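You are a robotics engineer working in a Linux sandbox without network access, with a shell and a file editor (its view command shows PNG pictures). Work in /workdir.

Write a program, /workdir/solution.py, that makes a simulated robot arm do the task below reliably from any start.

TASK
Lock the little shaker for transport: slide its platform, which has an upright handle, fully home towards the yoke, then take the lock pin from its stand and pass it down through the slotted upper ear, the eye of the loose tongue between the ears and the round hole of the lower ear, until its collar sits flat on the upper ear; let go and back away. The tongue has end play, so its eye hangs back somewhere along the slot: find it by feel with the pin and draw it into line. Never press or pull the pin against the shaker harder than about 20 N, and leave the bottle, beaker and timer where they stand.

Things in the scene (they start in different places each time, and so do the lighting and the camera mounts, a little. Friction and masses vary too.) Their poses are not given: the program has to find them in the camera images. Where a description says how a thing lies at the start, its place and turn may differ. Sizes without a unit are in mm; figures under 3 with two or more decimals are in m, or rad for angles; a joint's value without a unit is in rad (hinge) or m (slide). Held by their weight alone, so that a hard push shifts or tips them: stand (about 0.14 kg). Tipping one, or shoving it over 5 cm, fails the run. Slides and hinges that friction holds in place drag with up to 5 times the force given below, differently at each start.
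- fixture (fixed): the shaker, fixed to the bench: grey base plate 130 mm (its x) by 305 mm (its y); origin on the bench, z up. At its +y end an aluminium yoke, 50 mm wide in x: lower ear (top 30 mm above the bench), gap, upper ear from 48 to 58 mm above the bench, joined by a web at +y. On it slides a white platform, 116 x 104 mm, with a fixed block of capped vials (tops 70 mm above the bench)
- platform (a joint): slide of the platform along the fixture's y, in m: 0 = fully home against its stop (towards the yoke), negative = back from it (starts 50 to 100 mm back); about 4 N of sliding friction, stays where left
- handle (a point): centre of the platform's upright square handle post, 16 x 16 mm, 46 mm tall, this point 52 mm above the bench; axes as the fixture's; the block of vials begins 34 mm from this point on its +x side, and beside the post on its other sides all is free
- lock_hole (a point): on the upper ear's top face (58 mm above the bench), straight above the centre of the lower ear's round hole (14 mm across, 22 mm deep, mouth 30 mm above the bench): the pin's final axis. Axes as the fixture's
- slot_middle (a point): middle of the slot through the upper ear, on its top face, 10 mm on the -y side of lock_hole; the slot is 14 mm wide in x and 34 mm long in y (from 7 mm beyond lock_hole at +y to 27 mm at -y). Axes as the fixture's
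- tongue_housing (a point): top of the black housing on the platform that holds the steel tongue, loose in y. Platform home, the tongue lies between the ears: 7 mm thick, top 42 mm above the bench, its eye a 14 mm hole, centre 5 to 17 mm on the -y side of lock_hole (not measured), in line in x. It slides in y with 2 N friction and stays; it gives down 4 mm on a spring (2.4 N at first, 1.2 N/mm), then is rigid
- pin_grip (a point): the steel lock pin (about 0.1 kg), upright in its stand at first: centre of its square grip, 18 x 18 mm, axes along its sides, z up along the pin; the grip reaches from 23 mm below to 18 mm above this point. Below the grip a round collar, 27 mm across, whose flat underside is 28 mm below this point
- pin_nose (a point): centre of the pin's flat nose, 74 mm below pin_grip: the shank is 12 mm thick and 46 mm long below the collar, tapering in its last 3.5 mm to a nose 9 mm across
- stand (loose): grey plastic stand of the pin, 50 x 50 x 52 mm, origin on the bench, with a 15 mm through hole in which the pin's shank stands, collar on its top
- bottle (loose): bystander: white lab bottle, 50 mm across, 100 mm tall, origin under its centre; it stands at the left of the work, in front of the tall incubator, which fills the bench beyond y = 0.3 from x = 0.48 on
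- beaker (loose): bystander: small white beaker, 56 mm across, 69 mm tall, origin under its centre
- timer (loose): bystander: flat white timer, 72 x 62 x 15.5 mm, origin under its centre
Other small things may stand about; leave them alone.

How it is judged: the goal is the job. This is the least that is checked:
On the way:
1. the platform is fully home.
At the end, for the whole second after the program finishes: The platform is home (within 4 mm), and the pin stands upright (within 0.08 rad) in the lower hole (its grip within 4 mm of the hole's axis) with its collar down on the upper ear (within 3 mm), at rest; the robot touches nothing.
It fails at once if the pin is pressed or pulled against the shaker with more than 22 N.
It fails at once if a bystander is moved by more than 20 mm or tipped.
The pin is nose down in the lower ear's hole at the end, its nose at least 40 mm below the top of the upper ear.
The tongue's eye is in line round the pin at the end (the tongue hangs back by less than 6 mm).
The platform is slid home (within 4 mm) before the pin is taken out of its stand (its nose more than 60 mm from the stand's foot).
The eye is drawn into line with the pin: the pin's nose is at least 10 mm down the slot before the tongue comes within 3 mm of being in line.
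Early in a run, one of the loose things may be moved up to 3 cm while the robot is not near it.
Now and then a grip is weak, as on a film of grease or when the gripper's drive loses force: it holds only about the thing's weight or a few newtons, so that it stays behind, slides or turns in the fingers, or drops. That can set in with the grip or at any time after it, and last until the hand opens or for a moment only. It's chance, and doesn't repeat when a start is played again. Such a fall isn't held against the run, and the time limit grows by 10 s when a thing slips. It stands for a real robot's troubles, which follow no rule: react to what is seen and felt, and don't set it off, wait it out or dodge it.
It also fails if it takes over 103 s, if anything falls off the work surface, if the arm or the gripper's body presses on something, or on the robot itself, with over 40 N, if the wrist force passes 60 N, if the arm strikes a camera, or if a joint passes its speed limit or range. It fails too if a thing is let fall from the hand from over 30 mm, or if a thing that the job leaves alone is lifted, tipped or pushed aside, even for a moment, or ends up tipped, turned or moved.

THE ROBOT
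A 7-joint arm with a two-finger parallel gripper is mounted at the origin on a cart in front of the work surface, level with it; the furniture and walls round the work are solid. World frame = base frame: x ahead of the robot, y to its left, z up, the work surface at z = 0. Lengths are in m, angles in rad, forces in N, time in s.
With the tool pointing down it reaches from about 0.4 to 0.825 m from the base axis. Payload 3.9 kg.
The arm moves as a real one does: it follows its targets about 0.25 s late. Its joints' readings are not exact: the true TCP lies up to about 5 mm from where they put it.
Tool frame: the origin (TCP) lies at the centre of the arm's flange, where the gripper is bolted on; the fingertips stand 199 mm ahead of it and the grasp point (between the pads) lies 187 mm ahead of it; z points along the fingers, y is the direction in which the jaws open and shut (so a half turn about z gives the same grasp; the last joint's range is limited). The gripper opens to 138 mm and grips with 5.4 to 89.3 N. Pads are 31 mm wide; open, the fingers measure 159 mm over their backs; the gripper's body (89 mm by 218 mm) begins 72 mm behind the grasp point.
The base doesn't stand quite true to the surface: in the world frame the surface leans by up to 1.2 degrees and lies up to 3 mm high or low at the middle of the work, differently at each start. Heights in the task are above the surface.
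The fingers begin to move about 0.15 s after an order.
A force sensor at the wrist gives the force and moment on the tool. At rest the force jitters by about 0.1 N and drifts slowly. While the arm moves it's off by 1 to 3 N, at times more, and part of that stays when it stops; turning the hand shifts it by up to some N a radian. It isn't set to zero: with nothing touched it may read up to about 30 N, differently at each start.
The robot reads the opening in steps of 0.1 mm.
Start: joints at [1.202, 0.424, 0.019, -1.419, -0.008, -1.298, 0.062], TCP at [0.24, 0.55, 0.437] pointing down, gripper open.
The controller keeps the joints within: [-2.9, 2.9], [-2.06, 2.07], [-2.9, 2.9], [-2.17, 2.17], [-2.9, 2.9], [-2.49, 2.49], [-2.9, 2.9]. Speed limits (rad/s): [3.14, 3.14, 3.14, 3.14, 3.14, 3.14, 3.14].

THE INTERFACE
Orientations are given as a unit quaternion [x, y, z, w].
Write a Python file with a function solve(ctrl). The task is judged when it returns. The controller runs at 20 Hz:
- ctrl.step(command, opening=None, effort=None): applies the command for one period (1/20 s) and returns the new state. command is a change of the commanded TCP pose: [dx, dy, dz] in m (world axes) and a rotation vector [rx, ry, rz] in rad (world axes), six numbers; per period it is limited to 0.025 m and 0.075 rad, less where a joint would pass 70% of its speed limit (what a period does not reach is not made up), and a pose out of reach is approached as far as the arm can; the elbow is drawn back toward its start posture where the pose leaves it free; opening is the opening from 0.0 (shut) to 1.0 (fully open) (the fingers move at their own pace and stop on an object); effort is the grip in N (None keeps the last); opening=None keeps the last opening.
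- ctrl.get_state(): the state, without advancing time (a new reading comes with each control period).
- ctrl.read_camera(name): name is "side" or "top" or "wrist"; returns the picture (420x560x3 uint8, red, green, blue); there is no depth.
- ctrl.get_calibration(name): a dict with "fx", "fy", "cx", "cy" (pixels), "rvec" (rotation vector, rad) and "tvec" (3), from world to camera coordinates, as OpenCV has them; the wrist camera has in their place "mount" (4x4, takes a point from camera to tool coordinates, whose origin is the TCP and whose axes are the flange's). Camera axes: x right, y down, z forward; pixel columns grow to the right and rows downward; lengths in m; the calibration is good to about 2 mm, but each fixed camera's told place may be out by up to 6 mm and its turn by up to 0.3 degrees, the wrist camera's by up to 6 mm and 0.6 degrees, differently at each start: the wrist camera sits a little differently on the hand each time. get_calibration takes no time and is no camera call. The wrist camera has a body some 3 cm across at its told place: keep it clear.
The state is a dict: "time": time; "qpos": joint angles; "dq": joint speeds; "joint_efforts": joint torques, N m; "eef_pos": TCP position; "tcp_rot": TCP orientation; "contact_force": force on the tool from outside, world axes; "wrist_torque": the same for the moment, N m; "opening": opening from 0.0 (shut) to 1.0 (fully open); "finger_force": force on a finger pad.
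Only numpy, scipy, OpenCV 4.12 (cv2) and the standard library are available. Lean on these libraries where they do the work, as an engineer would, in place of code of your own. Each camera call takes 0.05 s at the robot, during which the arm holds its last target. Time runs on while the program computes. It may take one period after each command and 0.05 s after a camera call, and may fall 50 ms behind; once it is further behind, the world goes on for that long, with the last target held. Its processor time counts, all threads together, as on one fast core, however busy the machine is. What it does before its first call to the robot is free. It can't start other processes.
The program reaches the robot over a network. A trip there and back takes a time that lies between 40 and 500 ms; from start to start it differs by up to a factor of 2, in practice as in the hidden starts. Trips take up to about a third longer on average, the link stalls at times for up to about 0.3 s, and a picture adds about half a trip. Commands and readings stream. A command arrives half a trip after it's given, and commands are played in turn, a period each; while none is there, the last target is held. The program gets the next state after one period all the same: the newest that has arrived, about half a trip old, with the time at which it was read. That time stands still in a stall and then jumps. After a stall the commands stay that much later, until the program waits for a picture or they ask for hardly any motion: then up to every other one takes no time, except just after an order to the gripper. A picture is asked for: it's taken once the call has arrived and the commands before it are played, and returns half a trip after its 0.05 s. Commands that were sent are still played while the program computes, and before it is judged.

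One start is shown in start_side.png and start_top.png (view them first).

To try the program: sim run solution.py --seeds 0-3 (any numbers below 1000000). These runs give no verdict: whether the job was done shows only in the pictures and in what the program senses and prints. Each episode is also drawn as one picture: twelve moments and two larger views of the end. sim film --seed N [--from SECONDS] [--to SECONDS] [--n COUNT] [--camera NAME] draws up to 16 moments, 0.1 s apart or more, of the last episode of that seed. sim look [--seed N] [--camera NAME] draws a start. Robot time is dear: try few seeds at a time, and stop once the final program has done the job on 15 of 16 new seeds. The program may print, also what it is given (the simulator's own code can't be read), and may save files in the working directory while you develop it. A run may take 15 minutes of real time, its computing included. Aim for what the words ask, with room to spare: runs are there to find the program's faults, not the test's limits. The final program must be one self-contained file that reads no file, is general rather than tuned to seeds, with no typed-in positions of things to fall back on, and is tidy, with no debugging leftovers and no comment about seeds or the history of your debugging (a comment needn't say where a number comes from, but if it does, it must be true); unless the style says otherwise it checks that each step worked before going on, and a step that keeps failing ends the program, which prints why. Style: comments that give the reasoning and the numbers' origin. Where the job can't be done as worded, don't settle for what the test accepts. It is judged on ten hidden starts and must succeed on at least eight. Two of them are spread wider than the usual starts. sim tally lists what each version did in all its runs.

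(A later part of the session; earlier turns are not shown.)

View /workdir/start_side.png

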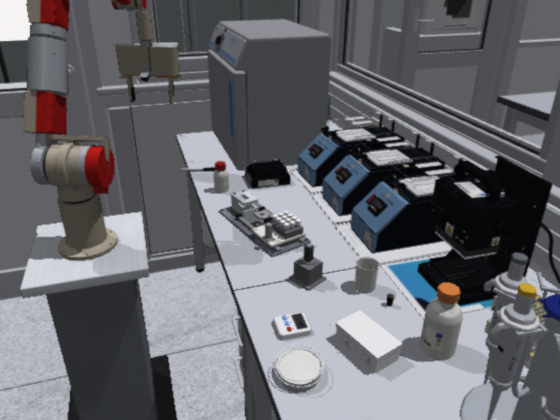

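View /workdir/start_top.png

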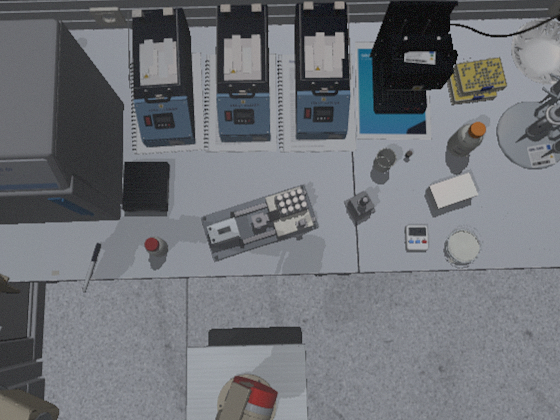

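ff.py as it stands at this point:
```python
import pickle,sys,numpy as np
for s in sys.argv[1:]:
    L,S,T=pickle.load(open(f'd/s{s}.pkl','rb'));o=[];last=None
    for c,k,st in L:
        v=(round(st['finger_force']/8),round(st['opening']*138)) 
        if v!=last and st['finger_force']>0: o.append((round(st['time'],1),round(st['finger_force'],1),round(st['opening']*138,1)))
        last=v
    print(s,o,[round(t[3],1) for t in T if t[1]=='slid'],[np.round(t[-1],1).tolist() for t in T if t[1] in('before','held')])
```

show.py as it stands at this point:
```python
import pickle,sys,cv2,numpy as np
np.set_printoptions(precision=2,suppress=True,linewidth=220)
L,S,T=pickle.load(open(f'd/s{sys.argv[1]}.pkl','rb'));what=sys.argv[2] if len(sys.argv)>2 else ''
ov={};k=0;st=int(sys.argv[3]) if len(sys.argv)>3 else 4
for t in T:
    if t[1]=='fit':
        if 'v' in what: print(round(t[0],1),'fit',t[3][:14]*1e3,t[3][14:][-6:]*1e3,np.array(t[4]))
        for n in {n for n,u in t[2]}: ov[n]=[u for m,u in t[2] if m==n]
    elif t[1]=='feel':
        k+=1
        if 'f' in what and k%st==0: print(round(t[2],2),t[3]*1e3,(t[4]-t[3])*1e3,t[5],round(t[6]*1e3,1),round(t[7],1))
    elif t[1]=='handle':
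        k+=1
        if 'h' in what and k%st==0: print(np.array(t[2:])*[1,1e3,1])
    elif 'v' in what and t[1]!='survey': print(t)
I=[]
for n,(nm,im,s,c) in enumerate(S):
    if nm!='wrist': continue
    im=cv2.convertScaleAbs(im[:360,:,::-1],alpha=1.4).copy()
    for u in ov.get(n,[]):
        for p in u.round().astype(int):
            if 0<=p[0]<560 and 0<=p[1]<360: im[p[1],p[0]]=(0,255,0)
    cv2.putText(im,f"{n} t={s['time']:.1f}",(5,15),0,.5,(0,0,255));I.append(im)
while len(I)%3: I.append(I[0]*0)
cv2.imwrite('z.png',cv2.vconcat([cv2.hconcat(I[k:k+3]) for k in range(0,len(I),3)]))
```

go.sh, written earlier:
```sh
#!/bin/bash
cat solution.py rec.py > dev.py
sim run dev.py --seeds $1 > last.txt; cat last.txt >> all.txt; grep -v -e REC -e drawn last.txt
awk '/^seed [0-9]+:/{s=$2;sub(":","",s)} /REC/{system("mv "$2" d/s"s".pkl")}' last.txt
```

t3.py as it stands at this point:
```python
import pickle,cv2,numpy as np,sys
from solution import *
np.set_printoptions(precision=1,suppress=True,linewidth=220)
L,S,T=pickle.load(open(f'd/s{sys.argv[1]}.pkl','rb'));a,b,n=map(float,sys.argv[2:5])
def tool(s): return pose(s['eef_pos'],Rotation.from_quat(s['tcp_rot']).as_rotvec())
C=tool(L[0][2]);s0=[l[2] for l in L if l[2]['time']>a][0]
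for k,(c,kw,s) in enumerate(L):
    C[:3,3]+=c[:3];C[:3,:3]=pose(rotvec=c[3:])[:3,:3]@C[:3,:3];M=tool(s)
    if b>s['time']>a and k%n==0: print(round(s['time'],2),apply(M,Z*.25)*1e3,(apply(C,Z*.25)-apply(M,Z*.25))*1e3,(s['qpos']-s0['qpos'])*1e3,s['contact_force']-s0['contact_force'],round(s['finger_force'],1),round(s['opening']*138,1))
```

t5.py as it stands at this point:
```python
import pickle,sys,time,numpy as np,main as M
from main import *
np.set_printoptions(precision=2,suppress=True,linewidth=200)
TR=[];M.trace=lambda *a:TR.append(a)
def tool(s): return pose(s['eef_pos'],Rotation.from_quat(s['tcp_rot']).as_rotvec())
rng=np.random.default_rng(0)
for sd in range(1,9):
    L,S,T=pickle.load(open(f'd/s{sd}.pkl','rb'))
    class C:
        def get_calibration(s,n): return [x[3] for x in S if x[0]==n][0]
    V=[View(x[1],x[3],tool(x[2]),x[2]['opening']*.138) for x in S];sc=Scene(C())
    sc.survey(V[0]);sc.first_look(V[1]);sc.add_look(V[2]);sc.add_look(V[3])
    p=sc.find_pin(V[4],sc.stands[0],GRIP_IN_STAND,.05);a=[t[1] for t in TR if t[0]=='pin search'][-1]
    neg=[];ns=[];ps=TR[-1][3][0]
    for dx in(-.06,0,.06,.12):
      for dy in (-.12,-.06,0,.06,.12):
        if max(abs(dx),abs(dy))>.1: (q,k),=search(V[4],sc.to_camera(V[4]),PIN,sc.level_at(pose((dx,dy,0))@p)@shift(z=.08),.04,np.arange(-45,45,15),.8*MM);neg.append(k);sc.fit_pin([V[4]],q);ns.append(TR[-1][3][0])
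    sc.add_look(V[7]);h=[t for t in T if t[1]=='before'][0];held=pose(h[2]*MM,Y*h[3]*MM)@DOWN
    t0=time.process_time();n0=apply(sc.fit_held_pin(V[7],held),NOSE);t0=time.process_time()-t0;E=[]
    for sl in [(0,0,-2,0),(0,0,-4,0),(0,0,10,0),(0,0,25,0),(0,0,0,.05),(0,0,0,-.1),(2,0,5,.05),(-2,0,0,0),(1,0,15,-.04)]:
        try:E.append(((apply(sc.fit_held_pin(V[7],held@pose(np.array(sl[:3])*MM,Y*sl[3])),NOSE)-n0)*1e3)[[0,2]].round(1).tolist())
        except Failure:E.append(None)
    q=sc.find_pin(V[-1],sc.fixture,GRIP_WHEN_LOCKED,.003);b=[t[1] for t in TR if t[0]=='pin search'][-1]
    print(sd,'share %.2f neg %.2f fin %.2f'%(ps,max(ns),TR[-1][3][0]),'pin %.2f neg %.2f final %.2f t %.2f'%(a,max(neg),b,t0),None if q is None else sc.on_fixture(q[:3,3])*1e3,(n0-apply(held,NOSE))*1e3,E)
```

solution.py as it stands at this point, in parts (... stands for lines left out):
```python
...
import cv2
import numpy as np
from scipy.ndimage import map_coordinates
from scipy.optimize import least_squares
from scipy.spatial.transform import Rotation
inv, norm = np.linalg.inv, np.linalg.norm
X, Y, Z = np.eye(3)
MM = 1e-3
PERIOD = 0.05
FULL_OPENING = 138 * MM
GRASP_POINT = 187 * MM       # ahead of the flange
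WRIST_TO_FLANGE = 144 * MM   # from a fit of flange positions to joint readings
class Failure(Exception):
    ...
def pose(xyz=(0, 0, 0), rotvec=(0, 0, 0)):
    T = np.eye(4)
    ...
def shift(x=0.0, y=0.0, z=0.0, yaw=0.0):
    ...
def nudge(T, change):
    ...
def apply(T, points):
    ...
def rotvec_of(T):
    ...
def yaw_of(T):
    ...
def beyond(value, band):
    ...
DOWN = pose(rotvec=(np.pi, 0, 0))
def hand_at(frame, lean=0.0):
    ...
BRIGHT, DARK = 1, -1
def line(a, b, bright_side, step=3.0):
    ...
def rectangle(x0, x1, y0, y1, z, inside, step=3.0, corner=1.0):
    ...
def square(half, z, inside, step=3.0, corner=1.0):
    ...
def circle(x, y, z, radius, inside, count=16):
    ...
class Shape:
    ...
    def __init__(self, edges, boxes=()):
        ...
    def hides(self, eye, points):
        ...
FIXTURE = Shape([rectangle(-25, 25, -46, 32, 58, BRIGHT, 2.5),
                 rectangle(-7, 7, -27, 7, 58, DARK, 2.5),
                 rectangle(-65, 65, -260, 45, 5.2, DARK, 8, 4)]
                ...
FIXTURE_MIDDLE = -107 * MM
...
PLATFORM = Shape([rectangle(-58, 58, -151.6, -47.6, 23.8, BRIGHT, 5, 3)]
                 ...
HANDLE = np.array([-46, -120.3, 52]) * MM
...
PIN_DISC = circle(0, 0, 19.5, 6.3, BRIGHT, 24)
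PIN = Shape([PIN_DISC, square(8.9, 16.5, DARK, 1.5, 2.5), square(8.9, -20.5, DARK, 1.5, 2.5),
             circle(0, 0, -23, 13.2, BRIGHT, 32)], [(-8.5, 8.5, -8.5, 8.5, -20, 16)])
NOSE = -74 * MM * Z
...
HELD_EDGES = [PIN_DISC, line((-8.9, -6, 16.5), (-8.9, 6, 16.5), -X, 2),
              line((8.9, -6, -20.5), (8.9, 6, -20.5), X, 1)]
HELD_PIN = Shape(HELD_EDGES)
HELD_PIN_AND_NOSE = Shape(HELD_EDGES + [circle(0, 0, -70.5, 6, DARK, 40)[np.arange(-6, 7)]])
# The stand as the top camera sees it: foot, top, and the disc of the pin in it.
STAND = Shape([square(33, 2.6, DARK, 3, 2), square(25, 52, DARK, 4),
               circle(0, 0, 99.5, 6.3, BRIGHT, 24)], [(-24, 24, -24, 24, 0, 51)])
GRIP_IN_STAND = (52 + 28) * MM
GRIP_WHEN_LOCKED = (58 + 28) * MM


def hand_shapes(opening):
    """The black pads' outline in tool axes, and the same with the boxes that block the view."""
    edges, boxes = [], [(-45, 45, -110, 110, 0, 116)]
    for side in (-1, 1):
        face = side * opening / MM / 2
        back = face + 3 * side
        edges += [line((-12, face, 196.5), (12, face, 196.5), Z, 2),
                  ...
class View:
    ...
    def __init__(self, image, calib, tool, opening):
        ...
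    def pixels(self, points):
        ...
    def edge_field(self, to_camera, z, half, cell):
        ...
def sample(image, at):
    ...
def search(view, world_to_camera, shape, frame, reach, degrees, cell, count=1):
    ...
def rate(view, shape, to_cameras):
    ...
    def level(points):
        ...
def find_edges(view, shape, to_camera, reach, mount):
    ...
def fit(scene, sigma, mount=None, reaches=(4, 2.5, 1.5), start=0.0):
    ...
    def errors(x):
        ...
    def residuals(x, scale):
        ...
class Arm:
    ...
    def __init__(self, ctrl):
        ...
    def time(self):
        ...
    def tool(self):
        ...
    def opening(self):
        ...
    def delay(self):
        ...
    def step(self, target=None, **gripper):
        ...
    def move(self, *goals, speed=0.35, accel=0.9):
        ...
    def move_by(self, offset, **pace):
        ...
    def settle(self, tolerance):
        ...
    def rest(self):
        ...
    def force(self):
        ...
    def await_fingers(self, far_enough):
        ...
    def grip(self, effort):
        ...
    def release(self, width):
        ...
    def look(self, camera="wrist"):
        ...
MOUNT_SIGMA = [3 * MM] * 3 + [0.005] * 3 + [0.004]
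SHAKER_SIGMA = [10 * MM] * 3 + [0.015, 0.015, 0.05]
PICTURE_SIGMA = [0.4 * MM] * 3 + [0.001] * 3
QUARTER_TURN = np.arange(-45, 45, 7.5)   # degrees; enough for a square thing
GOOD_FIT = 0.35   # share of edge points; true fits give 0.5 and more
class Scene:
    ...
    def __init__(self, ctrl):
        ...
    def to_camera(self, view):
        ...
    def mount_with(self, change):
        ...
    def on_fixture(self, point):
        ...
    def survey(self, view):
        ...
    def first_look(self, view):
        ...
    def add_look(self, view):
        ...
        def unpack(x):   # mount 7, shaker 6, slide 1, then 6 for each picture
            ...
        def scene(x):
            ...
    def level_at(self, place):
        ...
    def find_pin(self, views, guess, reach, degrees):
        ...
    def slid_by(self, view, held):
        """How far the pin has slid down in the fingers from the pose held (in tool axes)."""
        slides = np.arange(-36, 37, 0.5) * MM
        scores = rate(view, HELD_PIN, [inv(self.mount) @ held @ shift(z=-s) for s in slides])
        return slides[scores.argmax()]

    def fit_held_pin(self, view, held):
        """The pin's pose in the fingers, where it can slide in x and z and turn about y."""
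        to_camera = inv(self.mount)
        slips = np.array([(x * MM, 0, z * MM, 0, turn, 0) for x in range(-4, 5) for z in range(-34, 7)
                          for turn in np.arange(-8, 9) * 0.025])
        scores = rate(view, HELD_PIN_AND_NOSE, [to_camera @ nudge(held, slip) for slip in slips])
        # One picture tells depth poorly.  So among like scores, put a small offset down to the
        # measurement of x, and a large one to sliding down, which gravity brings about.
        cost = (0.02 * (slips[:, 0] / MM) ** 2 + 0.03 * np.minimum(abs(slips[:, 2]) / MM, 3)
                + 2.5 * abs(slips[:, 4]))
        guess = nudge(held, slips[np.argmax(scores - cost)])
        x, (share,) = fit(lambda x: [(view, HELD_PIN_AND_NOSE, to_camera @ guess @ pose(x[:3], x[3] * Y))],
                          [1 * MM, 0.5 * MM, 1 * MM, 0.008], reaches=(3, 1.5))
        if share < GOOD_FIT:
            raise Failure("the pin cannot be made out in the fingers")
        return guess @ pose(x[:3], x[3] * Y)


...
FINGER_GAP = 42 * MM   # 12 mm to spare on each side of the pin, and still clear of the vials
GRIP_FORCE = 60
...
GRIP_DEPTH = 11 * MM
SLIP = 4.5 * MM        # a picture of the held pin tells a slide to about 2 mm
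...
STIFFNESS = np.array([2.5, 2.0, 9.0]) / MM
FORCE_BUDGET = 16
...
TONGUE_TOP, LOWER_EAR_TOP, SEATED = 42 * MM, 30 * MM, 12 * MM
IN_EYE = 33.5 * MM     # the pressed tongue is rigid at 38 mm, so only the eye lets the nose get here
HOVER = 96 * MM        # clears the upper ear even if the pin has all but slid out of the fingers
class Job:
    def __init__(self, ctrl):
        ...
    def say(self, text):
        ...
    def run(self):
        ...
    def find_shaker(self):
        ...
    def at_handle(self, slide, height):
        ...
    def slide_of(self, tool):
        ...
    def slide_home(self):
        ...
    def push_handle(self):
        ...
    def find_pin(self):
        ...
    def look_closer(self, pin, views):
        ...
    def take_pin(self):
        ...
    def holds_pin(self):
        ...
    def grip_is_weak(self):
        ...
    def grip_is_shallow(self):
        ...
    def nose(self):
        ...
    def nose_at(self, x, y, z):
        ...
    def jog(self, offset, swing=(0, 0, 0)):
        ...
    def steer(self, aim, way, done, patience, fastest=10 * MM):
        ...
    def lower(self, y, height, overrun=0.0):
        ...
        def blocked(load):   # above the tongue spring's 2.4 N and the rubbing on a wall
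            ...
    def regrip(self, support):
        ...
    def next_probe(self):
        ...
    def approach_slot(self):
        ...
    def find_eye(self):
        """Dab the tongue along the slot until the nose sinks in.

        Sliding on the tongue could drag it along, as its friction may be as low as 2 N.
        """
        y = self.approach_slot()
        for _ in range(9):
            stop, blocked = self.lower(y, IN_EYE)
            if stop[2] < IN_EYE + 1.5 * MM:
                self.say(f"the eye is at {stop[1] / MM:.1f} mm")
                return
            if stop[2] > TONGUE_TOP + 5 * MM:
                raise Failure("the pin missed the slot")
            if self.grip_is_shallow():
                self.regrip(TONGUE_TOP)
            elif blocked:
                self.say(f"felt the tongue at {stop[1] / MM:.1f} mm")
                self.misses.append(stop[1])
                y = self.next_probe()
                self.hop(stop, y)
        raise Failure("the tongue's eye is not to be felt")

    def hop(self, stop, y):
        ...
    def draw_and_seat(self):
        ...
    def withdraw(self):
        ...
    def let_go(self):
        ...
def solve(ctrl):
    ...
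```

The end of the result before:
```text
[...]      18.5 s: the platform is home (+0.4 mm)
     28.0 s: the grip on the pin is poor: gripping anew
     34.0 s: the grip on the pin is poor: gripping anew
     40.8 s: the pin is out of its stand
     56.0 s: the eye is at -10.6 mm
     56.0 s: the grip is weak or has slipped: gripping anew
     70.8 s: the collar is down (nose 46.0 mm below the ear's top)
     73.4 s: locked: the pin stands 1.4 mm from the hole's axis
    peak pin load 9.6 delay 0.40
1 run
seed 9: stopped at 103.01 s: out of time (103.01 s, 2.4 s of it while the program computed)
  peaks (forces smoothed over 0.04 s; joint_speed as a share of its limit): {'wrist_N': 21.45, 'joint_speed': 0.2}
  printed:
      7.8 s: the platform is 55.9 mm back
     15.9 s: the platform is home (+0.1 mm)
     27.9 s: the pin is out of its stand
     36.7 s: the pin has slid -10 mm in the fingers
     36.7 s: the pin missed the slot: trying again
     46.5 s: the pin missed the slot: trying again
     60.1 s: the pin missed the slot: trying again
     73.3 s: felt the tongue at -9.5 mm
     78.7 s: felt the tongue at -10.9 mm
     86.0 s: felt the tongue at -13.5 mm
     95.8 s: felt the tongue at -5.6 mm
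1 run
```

```bash
cd /workdir; python3 ff.py 11 | sed 's/np.float64//g'; python3 show.py 11 f 6 | tail -n 52
```

View /workdir/z.png

```text
11 [(11.3, 60.0, 15.8), (11.7, 60.0, 15.8), (12.0, 60.0, 15.8), (12.1, 60.0, 15.8), (25.1, 1.4, 19.0), (25.2, 59.9, 17.7), (32.2, 60.0, 17.7), (32.4, 44.9, 17.9), (32.5, 7.4, 18.0), (33.3, 3.4, 14.1), (33.3, 0.7, 10.0), (38.2, 61.7, 17.7), (38.3, 60.0, 17.7), (61.4, 0.0, 18.4), (61.5, 59.9, 17.7), (70.1, 60.0, 17.7), (70.8, 60.0, 17.7), (71.1, 10.5, 18.1)] [(0.0), (1.0), (0.5), (0.5)] [[-0.0, 0.0, 250.2], [-0.3, -0.1, 267.3]]
53.58 [  0.05 -11.    41.17] [-2.32 -0.85 -3.41] [-0.35  0.04  0.02] 17.7 60.0
53.89 [  0.04 -10.99  39.82] [-2.31 -0.86 -2.48] [-0.4   0.42 -0.32] 17.7 60.0
54.19 [  0.04 -11.    39.12] [-2.31 -0.85 -3.06] [-0.19  0.27 -0.05] 17.7 60.0
54.48 [  0.02 -10.88  38.23] [-2.29 -0.98 -3.45] [-0.01  0.56  0.02] 17.7 60.0
54.77 [ -0.12 -10.66  36.95] [-2.15 -1.29 -3.45] [-0.24  0.38  0.11] 17.7 60.0
55.09 [ -0.12 -10.6   35.65] [-2.15 -1.41 -3.42] [-0.46  0.6  -0.07] 17.7 60.0
55.39 [ -0.14 -10.61  34.38] [-2.13 -1.41 -3.29] [-0.44  0.66  0.07] 17.7 60.0
56.65 [  0.8  -12.78  49.44] [-3.01  0.95 -1.77] [0.1  0.56 0.94] 26.0 0.0
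56.96 [  0.67 -12.79  49.36] [-2.92  1.8  -2.92] [-0.18  0.21  0.91] 26.0 0.0
57.26 [  0.59 -11.61  48.4 ] [-2.87  1.28 -3.19] [0.16 0.05 0.74] 26.0 0.0
57.57 [  0.12 -10.78  47.07] [-2.4   0.71 -3.11] [-0.18  0.33  1.1 ] 26.0 0.0
57.85 [  0.19 -10.42  45.98] [-2.47  0.35 -3.26] [-0.14  0.63  0.7 ] 26.0 0.0
58.17 [ 0.   -9.4  44.56] [-2.28 -0.91 -3.1 ] [-0.28  0.82  0.59] 26.0 0.0
58.47 [-0.08 -9.23 43.32] [-2.2  -1.57 -3.1 ] [-0.06  0.89  0.68] 26.0 0.0
58.75 [-0.25 -9.16 42.08] [-2.03 -2.13 -3.11] [0.48 0.14 0.77] 26.0 0.0
59.07 [-0.56 -8.72 40.69] [-1.72 -3.19 -2.98] [-0.17 -0.21  0.7 ] 26.0 0.0
59.38 [-0.46 -9.24 39.41] [-1.82 -3.27 -2.94] [-0.03  0.11  1.  ] 26.0 0.0
59.67 [ -0.1  -11.19  38.31] [-2.17 -1.47 -3.09] [-0.12  0.12  0.87] 26.0 0.0
59.97 [ -0.05 -11.75  37.09] [-2.23 -0.57 -3.12] [0.03 0.11 0.84] 26.0 0.0
60.27 [  0.02 -11.75  35.86] [-2.3  -0.36 -3.14] [-0.01  0.5   0.79] 26.0 0.0
60.57 [  0.13 -11.71  34.64] [-2.41 -0.4  -3.17] [-0.13  0.38  1.  ] 26.0 0.0
60.87 [  0.15 -11.7   33.4 ] [-2.43 -0.41 -3.17] [-0.14  0.56  0.76] 26.0 0.0
61.72 [  0.03 -11.15  30.  ] [-2.31  0.54 -1.3 ] [-0.46  0.36  2.25] 17.7 59.9
62.02 [  0.01 -11.14  29.98] [-2.29  3.53 -0.71] [-0.13 -0.03  3.46] 17.7 59.9
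62.33 [-0.49 -9.3  29.93] [-1.79  4.69  0.04] [ 0.36 -0.72  5.7 ] 17.7 59.9
62.62 [-0.68 -9.09 29.91] [-1.6   7.48  0.89] [ 1.   -0.6   6.26] 17.7 59.9
62.92 [-1.05 -6.6  30.15] [-1.21  7.99  1.33] [ 1.57 -2.06 -1.24] 17.7 59.9
63.21 [-0.74 -0.2  31.94] [-1.45  4.02 -0.22] [ 0.58 -2.24 -0.32] 17.7 59.9
63.52 [-0.71  1.07 33.23] [-1.49  0.91 -2.23] [ 0.79 -2.42 -0.56] 17.7 60.0
63.81 [-0.71  1.06 33.22] [-1.48  0.92 -2.78] [ 0.75 -2.54 -0.38] 17.7 60.0
64.12 [ 0.16  1.13 32.63] [-2.35  0.72 -3.26] [-0.77 -3.51  0.38] 17.7 60.0
64.42 [ 0.34  1.2  31.93] [-2.53  0.01 -3.48] [-1.41 -5.22  0.98] 17.7 60.0
64.72 [ 0.43  1.2  31.17] [-2.62 -0.75 -3.58] [-1.95 -5.32  1.06] 17.7 60.0
65.02 [ 0.48  1.2  30.44] [-2.67 -1.6  -3.66] [-2.18 -5.64  1.18] 17.7 60.0
65.33 [ 0.59  1.14 29.7 ] [-2.78 -2.4  -3.73] [-2.3  -5.22  1.17] 17.7 60.0
65.61 [ 0.75  1.06 29.04] [-2.95 -3.03 -3.91] [-2.63 -4.7   1.4 ] 17.7 60.0
65.92 [ 0.94  0.94 28.32] [-3.22 -3.48 -4.05] [-2.87 -4.3   1.36] 17.7 60.0
66.22 [ 0.97  0.91 27.67] [-3.48 -3.97 -4.26] [-3.63 -4.22  1.65] 17.7 60.0
66.48 [ 0.82  0.87 25.97] [-3.47 -4.27 -3.48] [-2.02 -3.2   0.81] 17.7 60.0
66.83 [ 0.16  0.89 24.42] [-2.81 -4.36 -3.01] [ 0.06 -2.31  0.56] 17.7 59.9
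67.12 [-0.6   0.8  23.12] [-2.06 -4.27 -2.83] [ 0.44 -2.    0.83] 17.7 59.9
67.41 [-0.47  0.61 21.93] [-2.18 -4.08 -2.83] [-0.01  0.38  0.07] 17.7 59.9
67.7 [ 0.89 -0.37 20.95] [-3.55 -3.1  -3.15] [-0.15  0.43  0.25] 17.7 59.9
67.98 [ 0.17 -1.26 19.84] [-2.84 -2.21 -3.31] [ 0.32  0.73 -0.02] 17.7 60.0
68.32 [-0.45 -1.28 18.63] [-2.22 -2.19 -3.32] [1.01 1.7  0.4 ] 17.7 60.0
68.62 [-0.85 -1.09 17.35] [-1.79 -2.38 -3.2 ] [1.37 1.84 0.38] 17.7 60.0
68.9 [-0.88 -1.06 16.18] [-1.73 -2.41 -3.19] [1.17 1.5  0.57] 17.7 60.0
69.21 [-0.47 -1.4  15.  ] [-2.12 -2.07 -3.15] [1.32 2.89 0.6 ] 17.7 60.0
69.53 [-0.25 -1.57 13.81] [-2.34 -1.58 -2.96] [1.08 4.48 1.01] 17.7 60.0
69.82 [-0.2  -1.61 12.78] [-2.39 -0.87 -2.84] [0.54 5.23 1.24] 17.7 60.0
70.12 [-0.12 -1.65 12.02] [-2.47 -0.1  -2.72] [0.15 5.43 2.71] 17.7 60.0
70.42 [-0.04 -1.63 11.97] [-2.55  0.66 -3.13] [-0.81  5.01  6.25] 17.7 60.0
```

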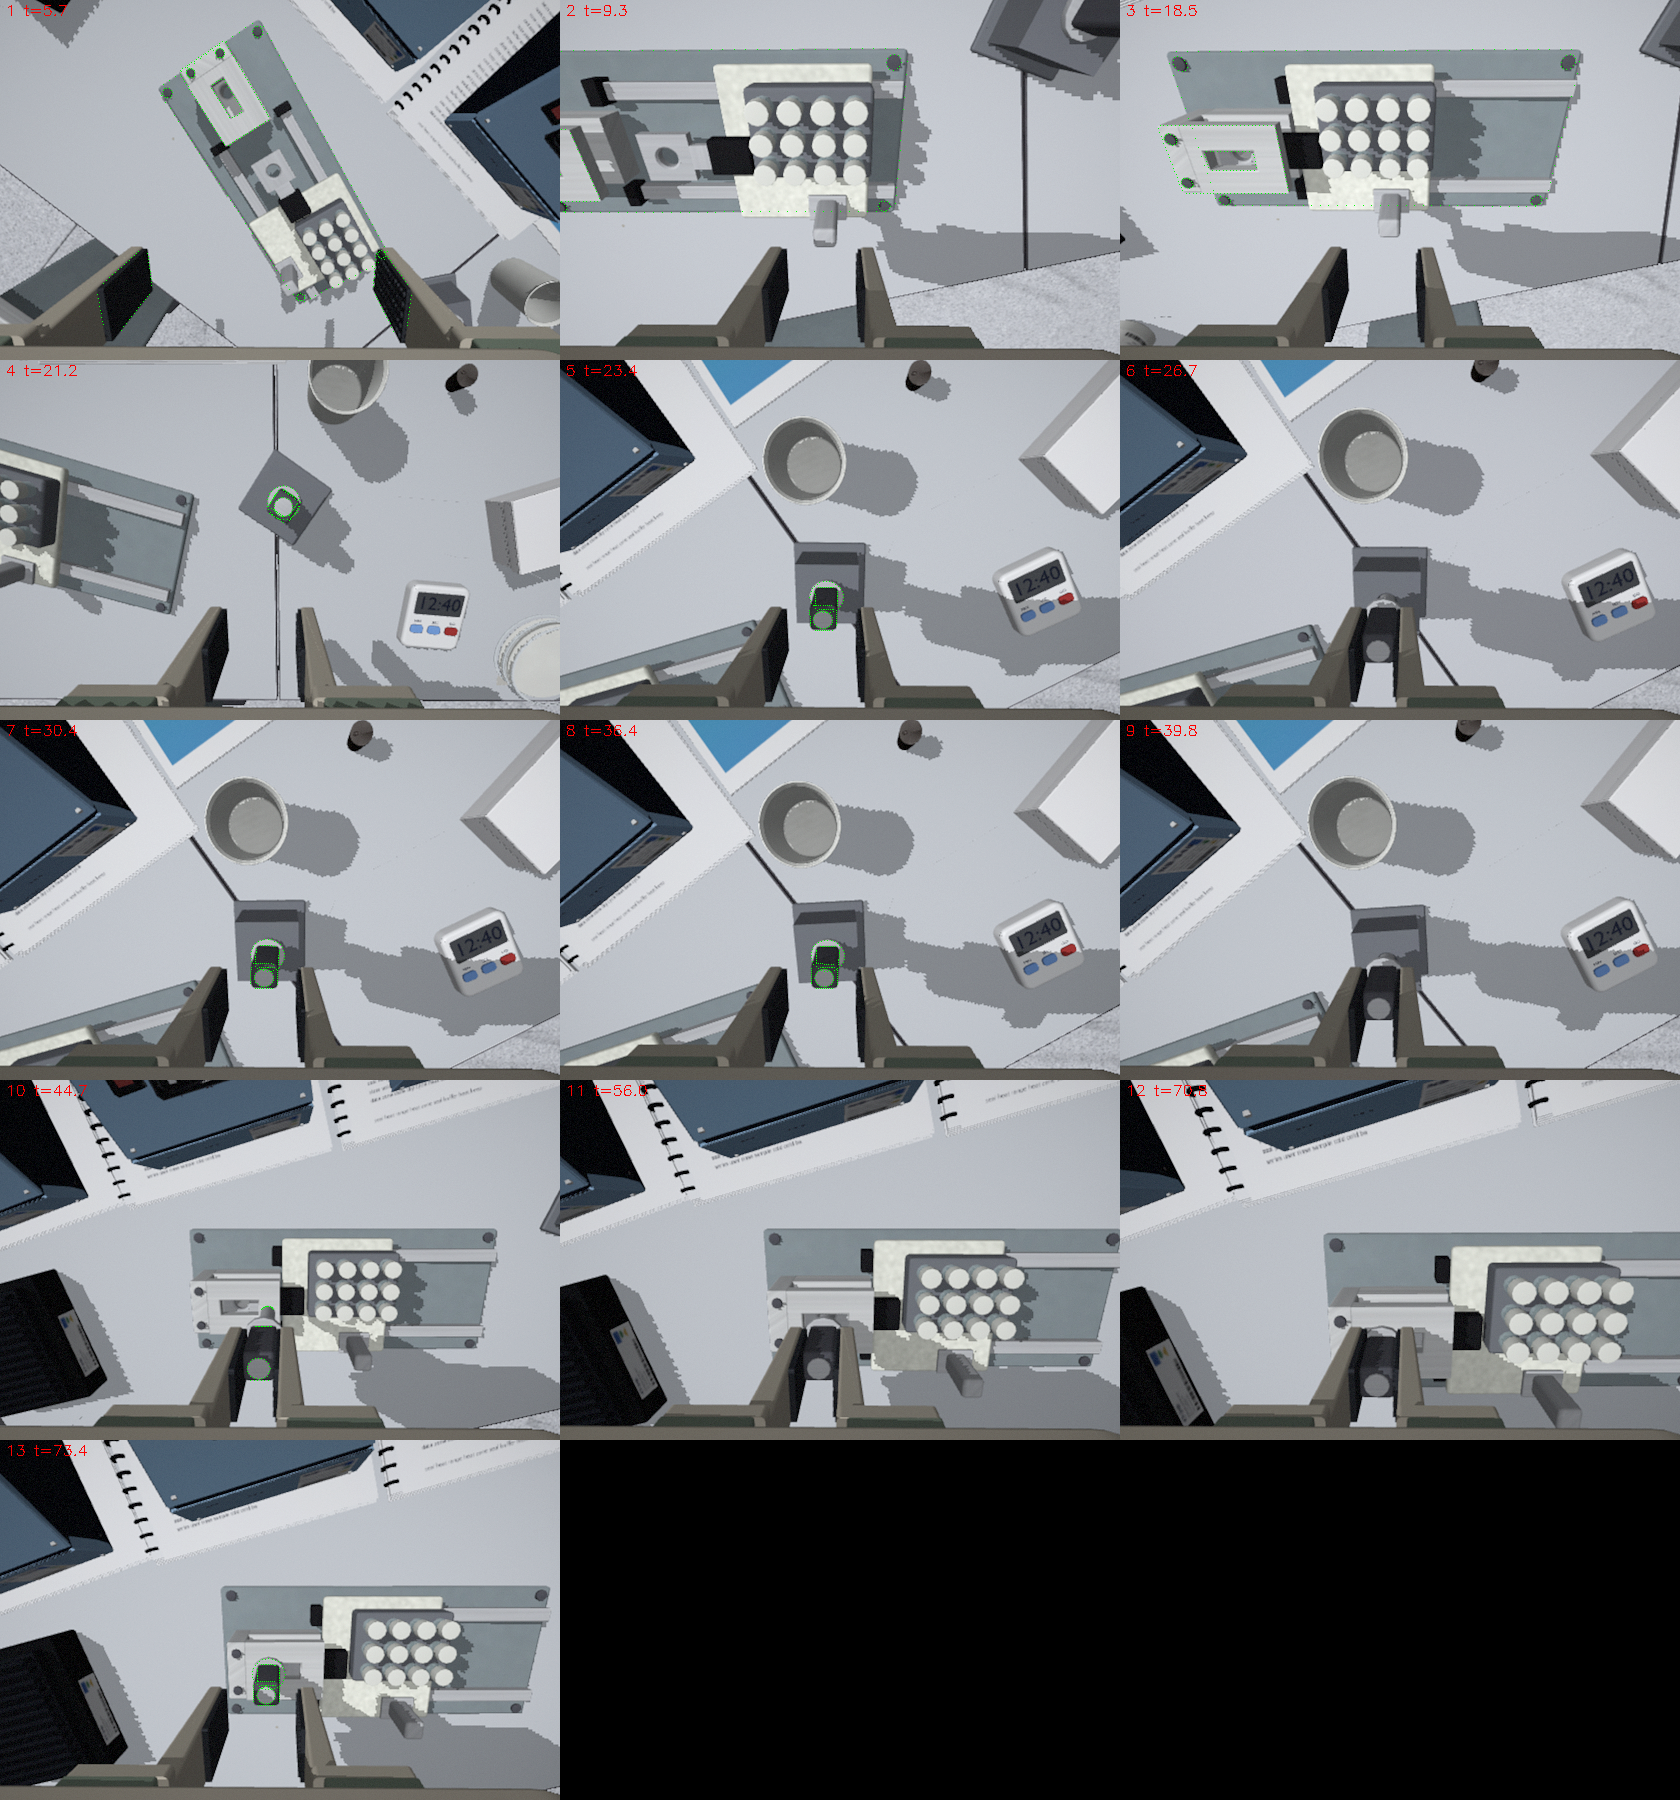

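```bash
cd /workdir; python3 - <<'E'
s=open('solution.py').read()
s=s.replace("        slides = np.arange(-36, 37, 0.5) * MM\n","        slides = np.arange(*HELD_RANGE, 0.5 * MM) - held[2, 3]\n")
s=s.replace("GRIP_WHEN_LOCKED = (58 + 28) * MM\n","""GRIP_WHEN_LOCKED = (58 + 28) * MM
# Where its grip can be along the tool's z: from collar against the pads' tips to all but out.
HELD_RANGE = (173 * MM, 213 * MM)
""")
s=s.replace('''        slips = np.array([(x * MM, 0, z * MM, 0, turn, 0) for x in range(-4, 5) for z in range(-34, 7)
                          for turn in np.arange(-8, 9) * 0.025])
''','''        slips = np.array([(x * MM, 0, held[2, 3] - z, 0, turn, 0) for x in range(-5, 6)
                          for z in np.arange(*HELD_RANGE, 1 * MM) for turn in np.arange(-8, 9) * 0.025])
''')
s=s.replace("cost = (0.02 * (slips[:, 0] / MM) ** 2 + 0.03","cost = (0.02 * np.minimum((slips[:, 0] / MM) ** 2, 6) + 0.03")
s=s.replace("                self.hop(stop, y)\n","                self.hop(stop, y)\n                if self.grip_is_weak():\n                    self.regrip(TONGUE_TOP)\n")
open('solution.py','w').write(s)
s=open('t5.py').read()
s=s.replace("main as M","solution as M").replace("from main","from solution")
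s=s[:s.index("    p=sc.find_pin")]+s[s.index("    sc.add_look(V[7])"):s.index("    q=sc.find_pin")]+"    print(sd,round(t0,2),(n0-apply(held,NOSE))*1e3,E)\n"
s=s.replace("(1,0,15,-.04)]","(1,0,15,-.04),(5,0,0,0),(-4,0,3,0)]")
open('t6.py','w').write(s)
E
OMP_NUM_THREADS=1 python3 t6.py
cat > inj3.py <<'E'

# fault injection: grip lost completely (fingers 0.5 mm clear) once the nose is in the slot
_n=[0];_j3=Job.jog
def _jj(s,*a):
    if not _n[0] and s.nose()[2]<54*MM: _n[0]=1;s.arm.step(opening=18.6*MM/FULL_OPENING)
    _j3(s,*a)
Job.jog=_jj
E
./go.sh 5 inj3.py; ./go.sh 9 inj2.py
```

```text
1 0.22 [-0.18 -0.1  -0.4 ] [[-0.3, 1.1], [-0.3, 1.1], [-0.3, 1.1], [-0.3, 1.1], [0.0, -0.5], [0.0, -0.0], [0.6, -2.2], [-0.3, 1.1], [0.4, -1.5], [-0.0, 0.0], [-0.3, 1.1]]
2 0.27 [-0.37 -0.17  0.22] [[-0.3, 0.7], [-0.3, 0.7], [-0.0, 0.0], [-0.0, 0.0], [0.2, -1.0], [0.0, -0.0], [0.8, -2.9], [-0.3, 0.7], [0.6, -2.0], [-0.0, 0.0], [-1.1, 3.1]]
3 0.25 [ 0.49 -0.03 -0.36] [[-0.0, -0.0], [-0.0, 0.0], [0.0, -0.0], [0.0, -0.0], [-0.0, 0.0], [0.0, -0.0], [0.4, -2.3], [0.0, -0.0], [0.5, -1.9], [-0.0, 0.0], [0.3, -1.1]]
4 0.26 [-0.02 -0.16  1.37] [[-0.1, 0.5], [-0.4, 1.3], [-0.1, 0.5], [-0.1, 0.5], [0.3, -1.8], [0.0, -0.0], [0.9, -3.9], [-0.4, 1.3], [0.2, -0.8], [0.2, -0.7], [-0.8, 2.7]]
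5 0.27 [ 0.16 -0.11  1.35] [[-0.0, 0.0], [-0.4, 1.2], [0.0, -0.0], [0.0, -0.0], [0.3, -1.8], [0.0, -0.0], [0.5, -2.5], [-0.4, 1.2], [0.2, -0.8], [0.2, -0.7], [-0.8, 2.5]]
6 0.27 [-0.13 -0.21  0.56] [[-0.2, 0.7], [-0.2, 0.7], [0.0, -0.0], [0.0, -0.0], [0.3, -1.6], [0.1, -0.4], [0.7, -2.7], [-0.2, 0.7], [0.5, -1.9], [0.0, -0.0], [-0.6, 1.9]]
7 0.19 [-0.34 -0.14 -0.81] [[-0.4, 1.3], [-0.4, 1.3], [-0.4, 1.3], [-0.4, 1.3], [0.0, -0.5], [-0.0, 0.0], [0.5, -2.2], [-0.4, 1.3], [0.2, -0.8], [0.0, -0.0], [-1.0, 3.0]]
8 0.28 [ 0.46 -0.06 -0.49] [[-0.0, 0.0], [0.1, -0.5], [0.1, -0.5], [0.1, -0.5], [-0.0, 0.0], [0.0, -0.0], [0.7, -2.8], [-0.2, 0.8], [0.5, -1.9], [0.0, -0.0], [0.3, -1.1]]
seed 5: ran (67.75 s, 1.68 s of it while the program computed)
  peaks (forces smoothed over 0.04 s; joint_speed as a share of its limit): {'wrist_N': 19.26, 'joint_speed': 0.25}
  printed:
      9.0 s: the platform is 66.0 mm back
     17.7 s: the platform is home (+0.1 mm)
     28.7 s: the pin is out of its stand
     42.8 s: felt the tongue at -11.0 mm
     44.4 s: the grip is weak or has slipped: gripping anew
     47.0 s: felt the tongue at -15.5 mm
     52.5 s: the eye is at -7.0 mm
     63.9 s: the collar is down (nose 46.1 mm below the ear's top)
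     66.3 s: locked: the pin stands 1.4 mm from the hole's axis
    peak pin load 9.3 delay 0.34
1 run
seed 9: ran (52.04 s, 1.68 s of it while the program computed)
  peaks (forces smoothed over 0.04 s; joint_speed as a share of its limit): {'wrist_N': 21.47, 'joint_speed': 0.21}
  printed:
      7.9 s: the platform is 55.9 mm back
     16.0 s: the platform is home (+0.1 mm)
     27.7 s: the pin is out of its stand
     36.4 s: the pin has slid 31 mm in the fingers
     36.4 s: the eye is at -11.1 mm
     36.4 s: the grip is weak or has slipped: gripping anew
     43.2 s: the pin has left the fingers: trying again
     50.6 s: stopped: the pin is not to be found upright in its stand
    peak pin load 10.7 delay 0.34
1 run
```

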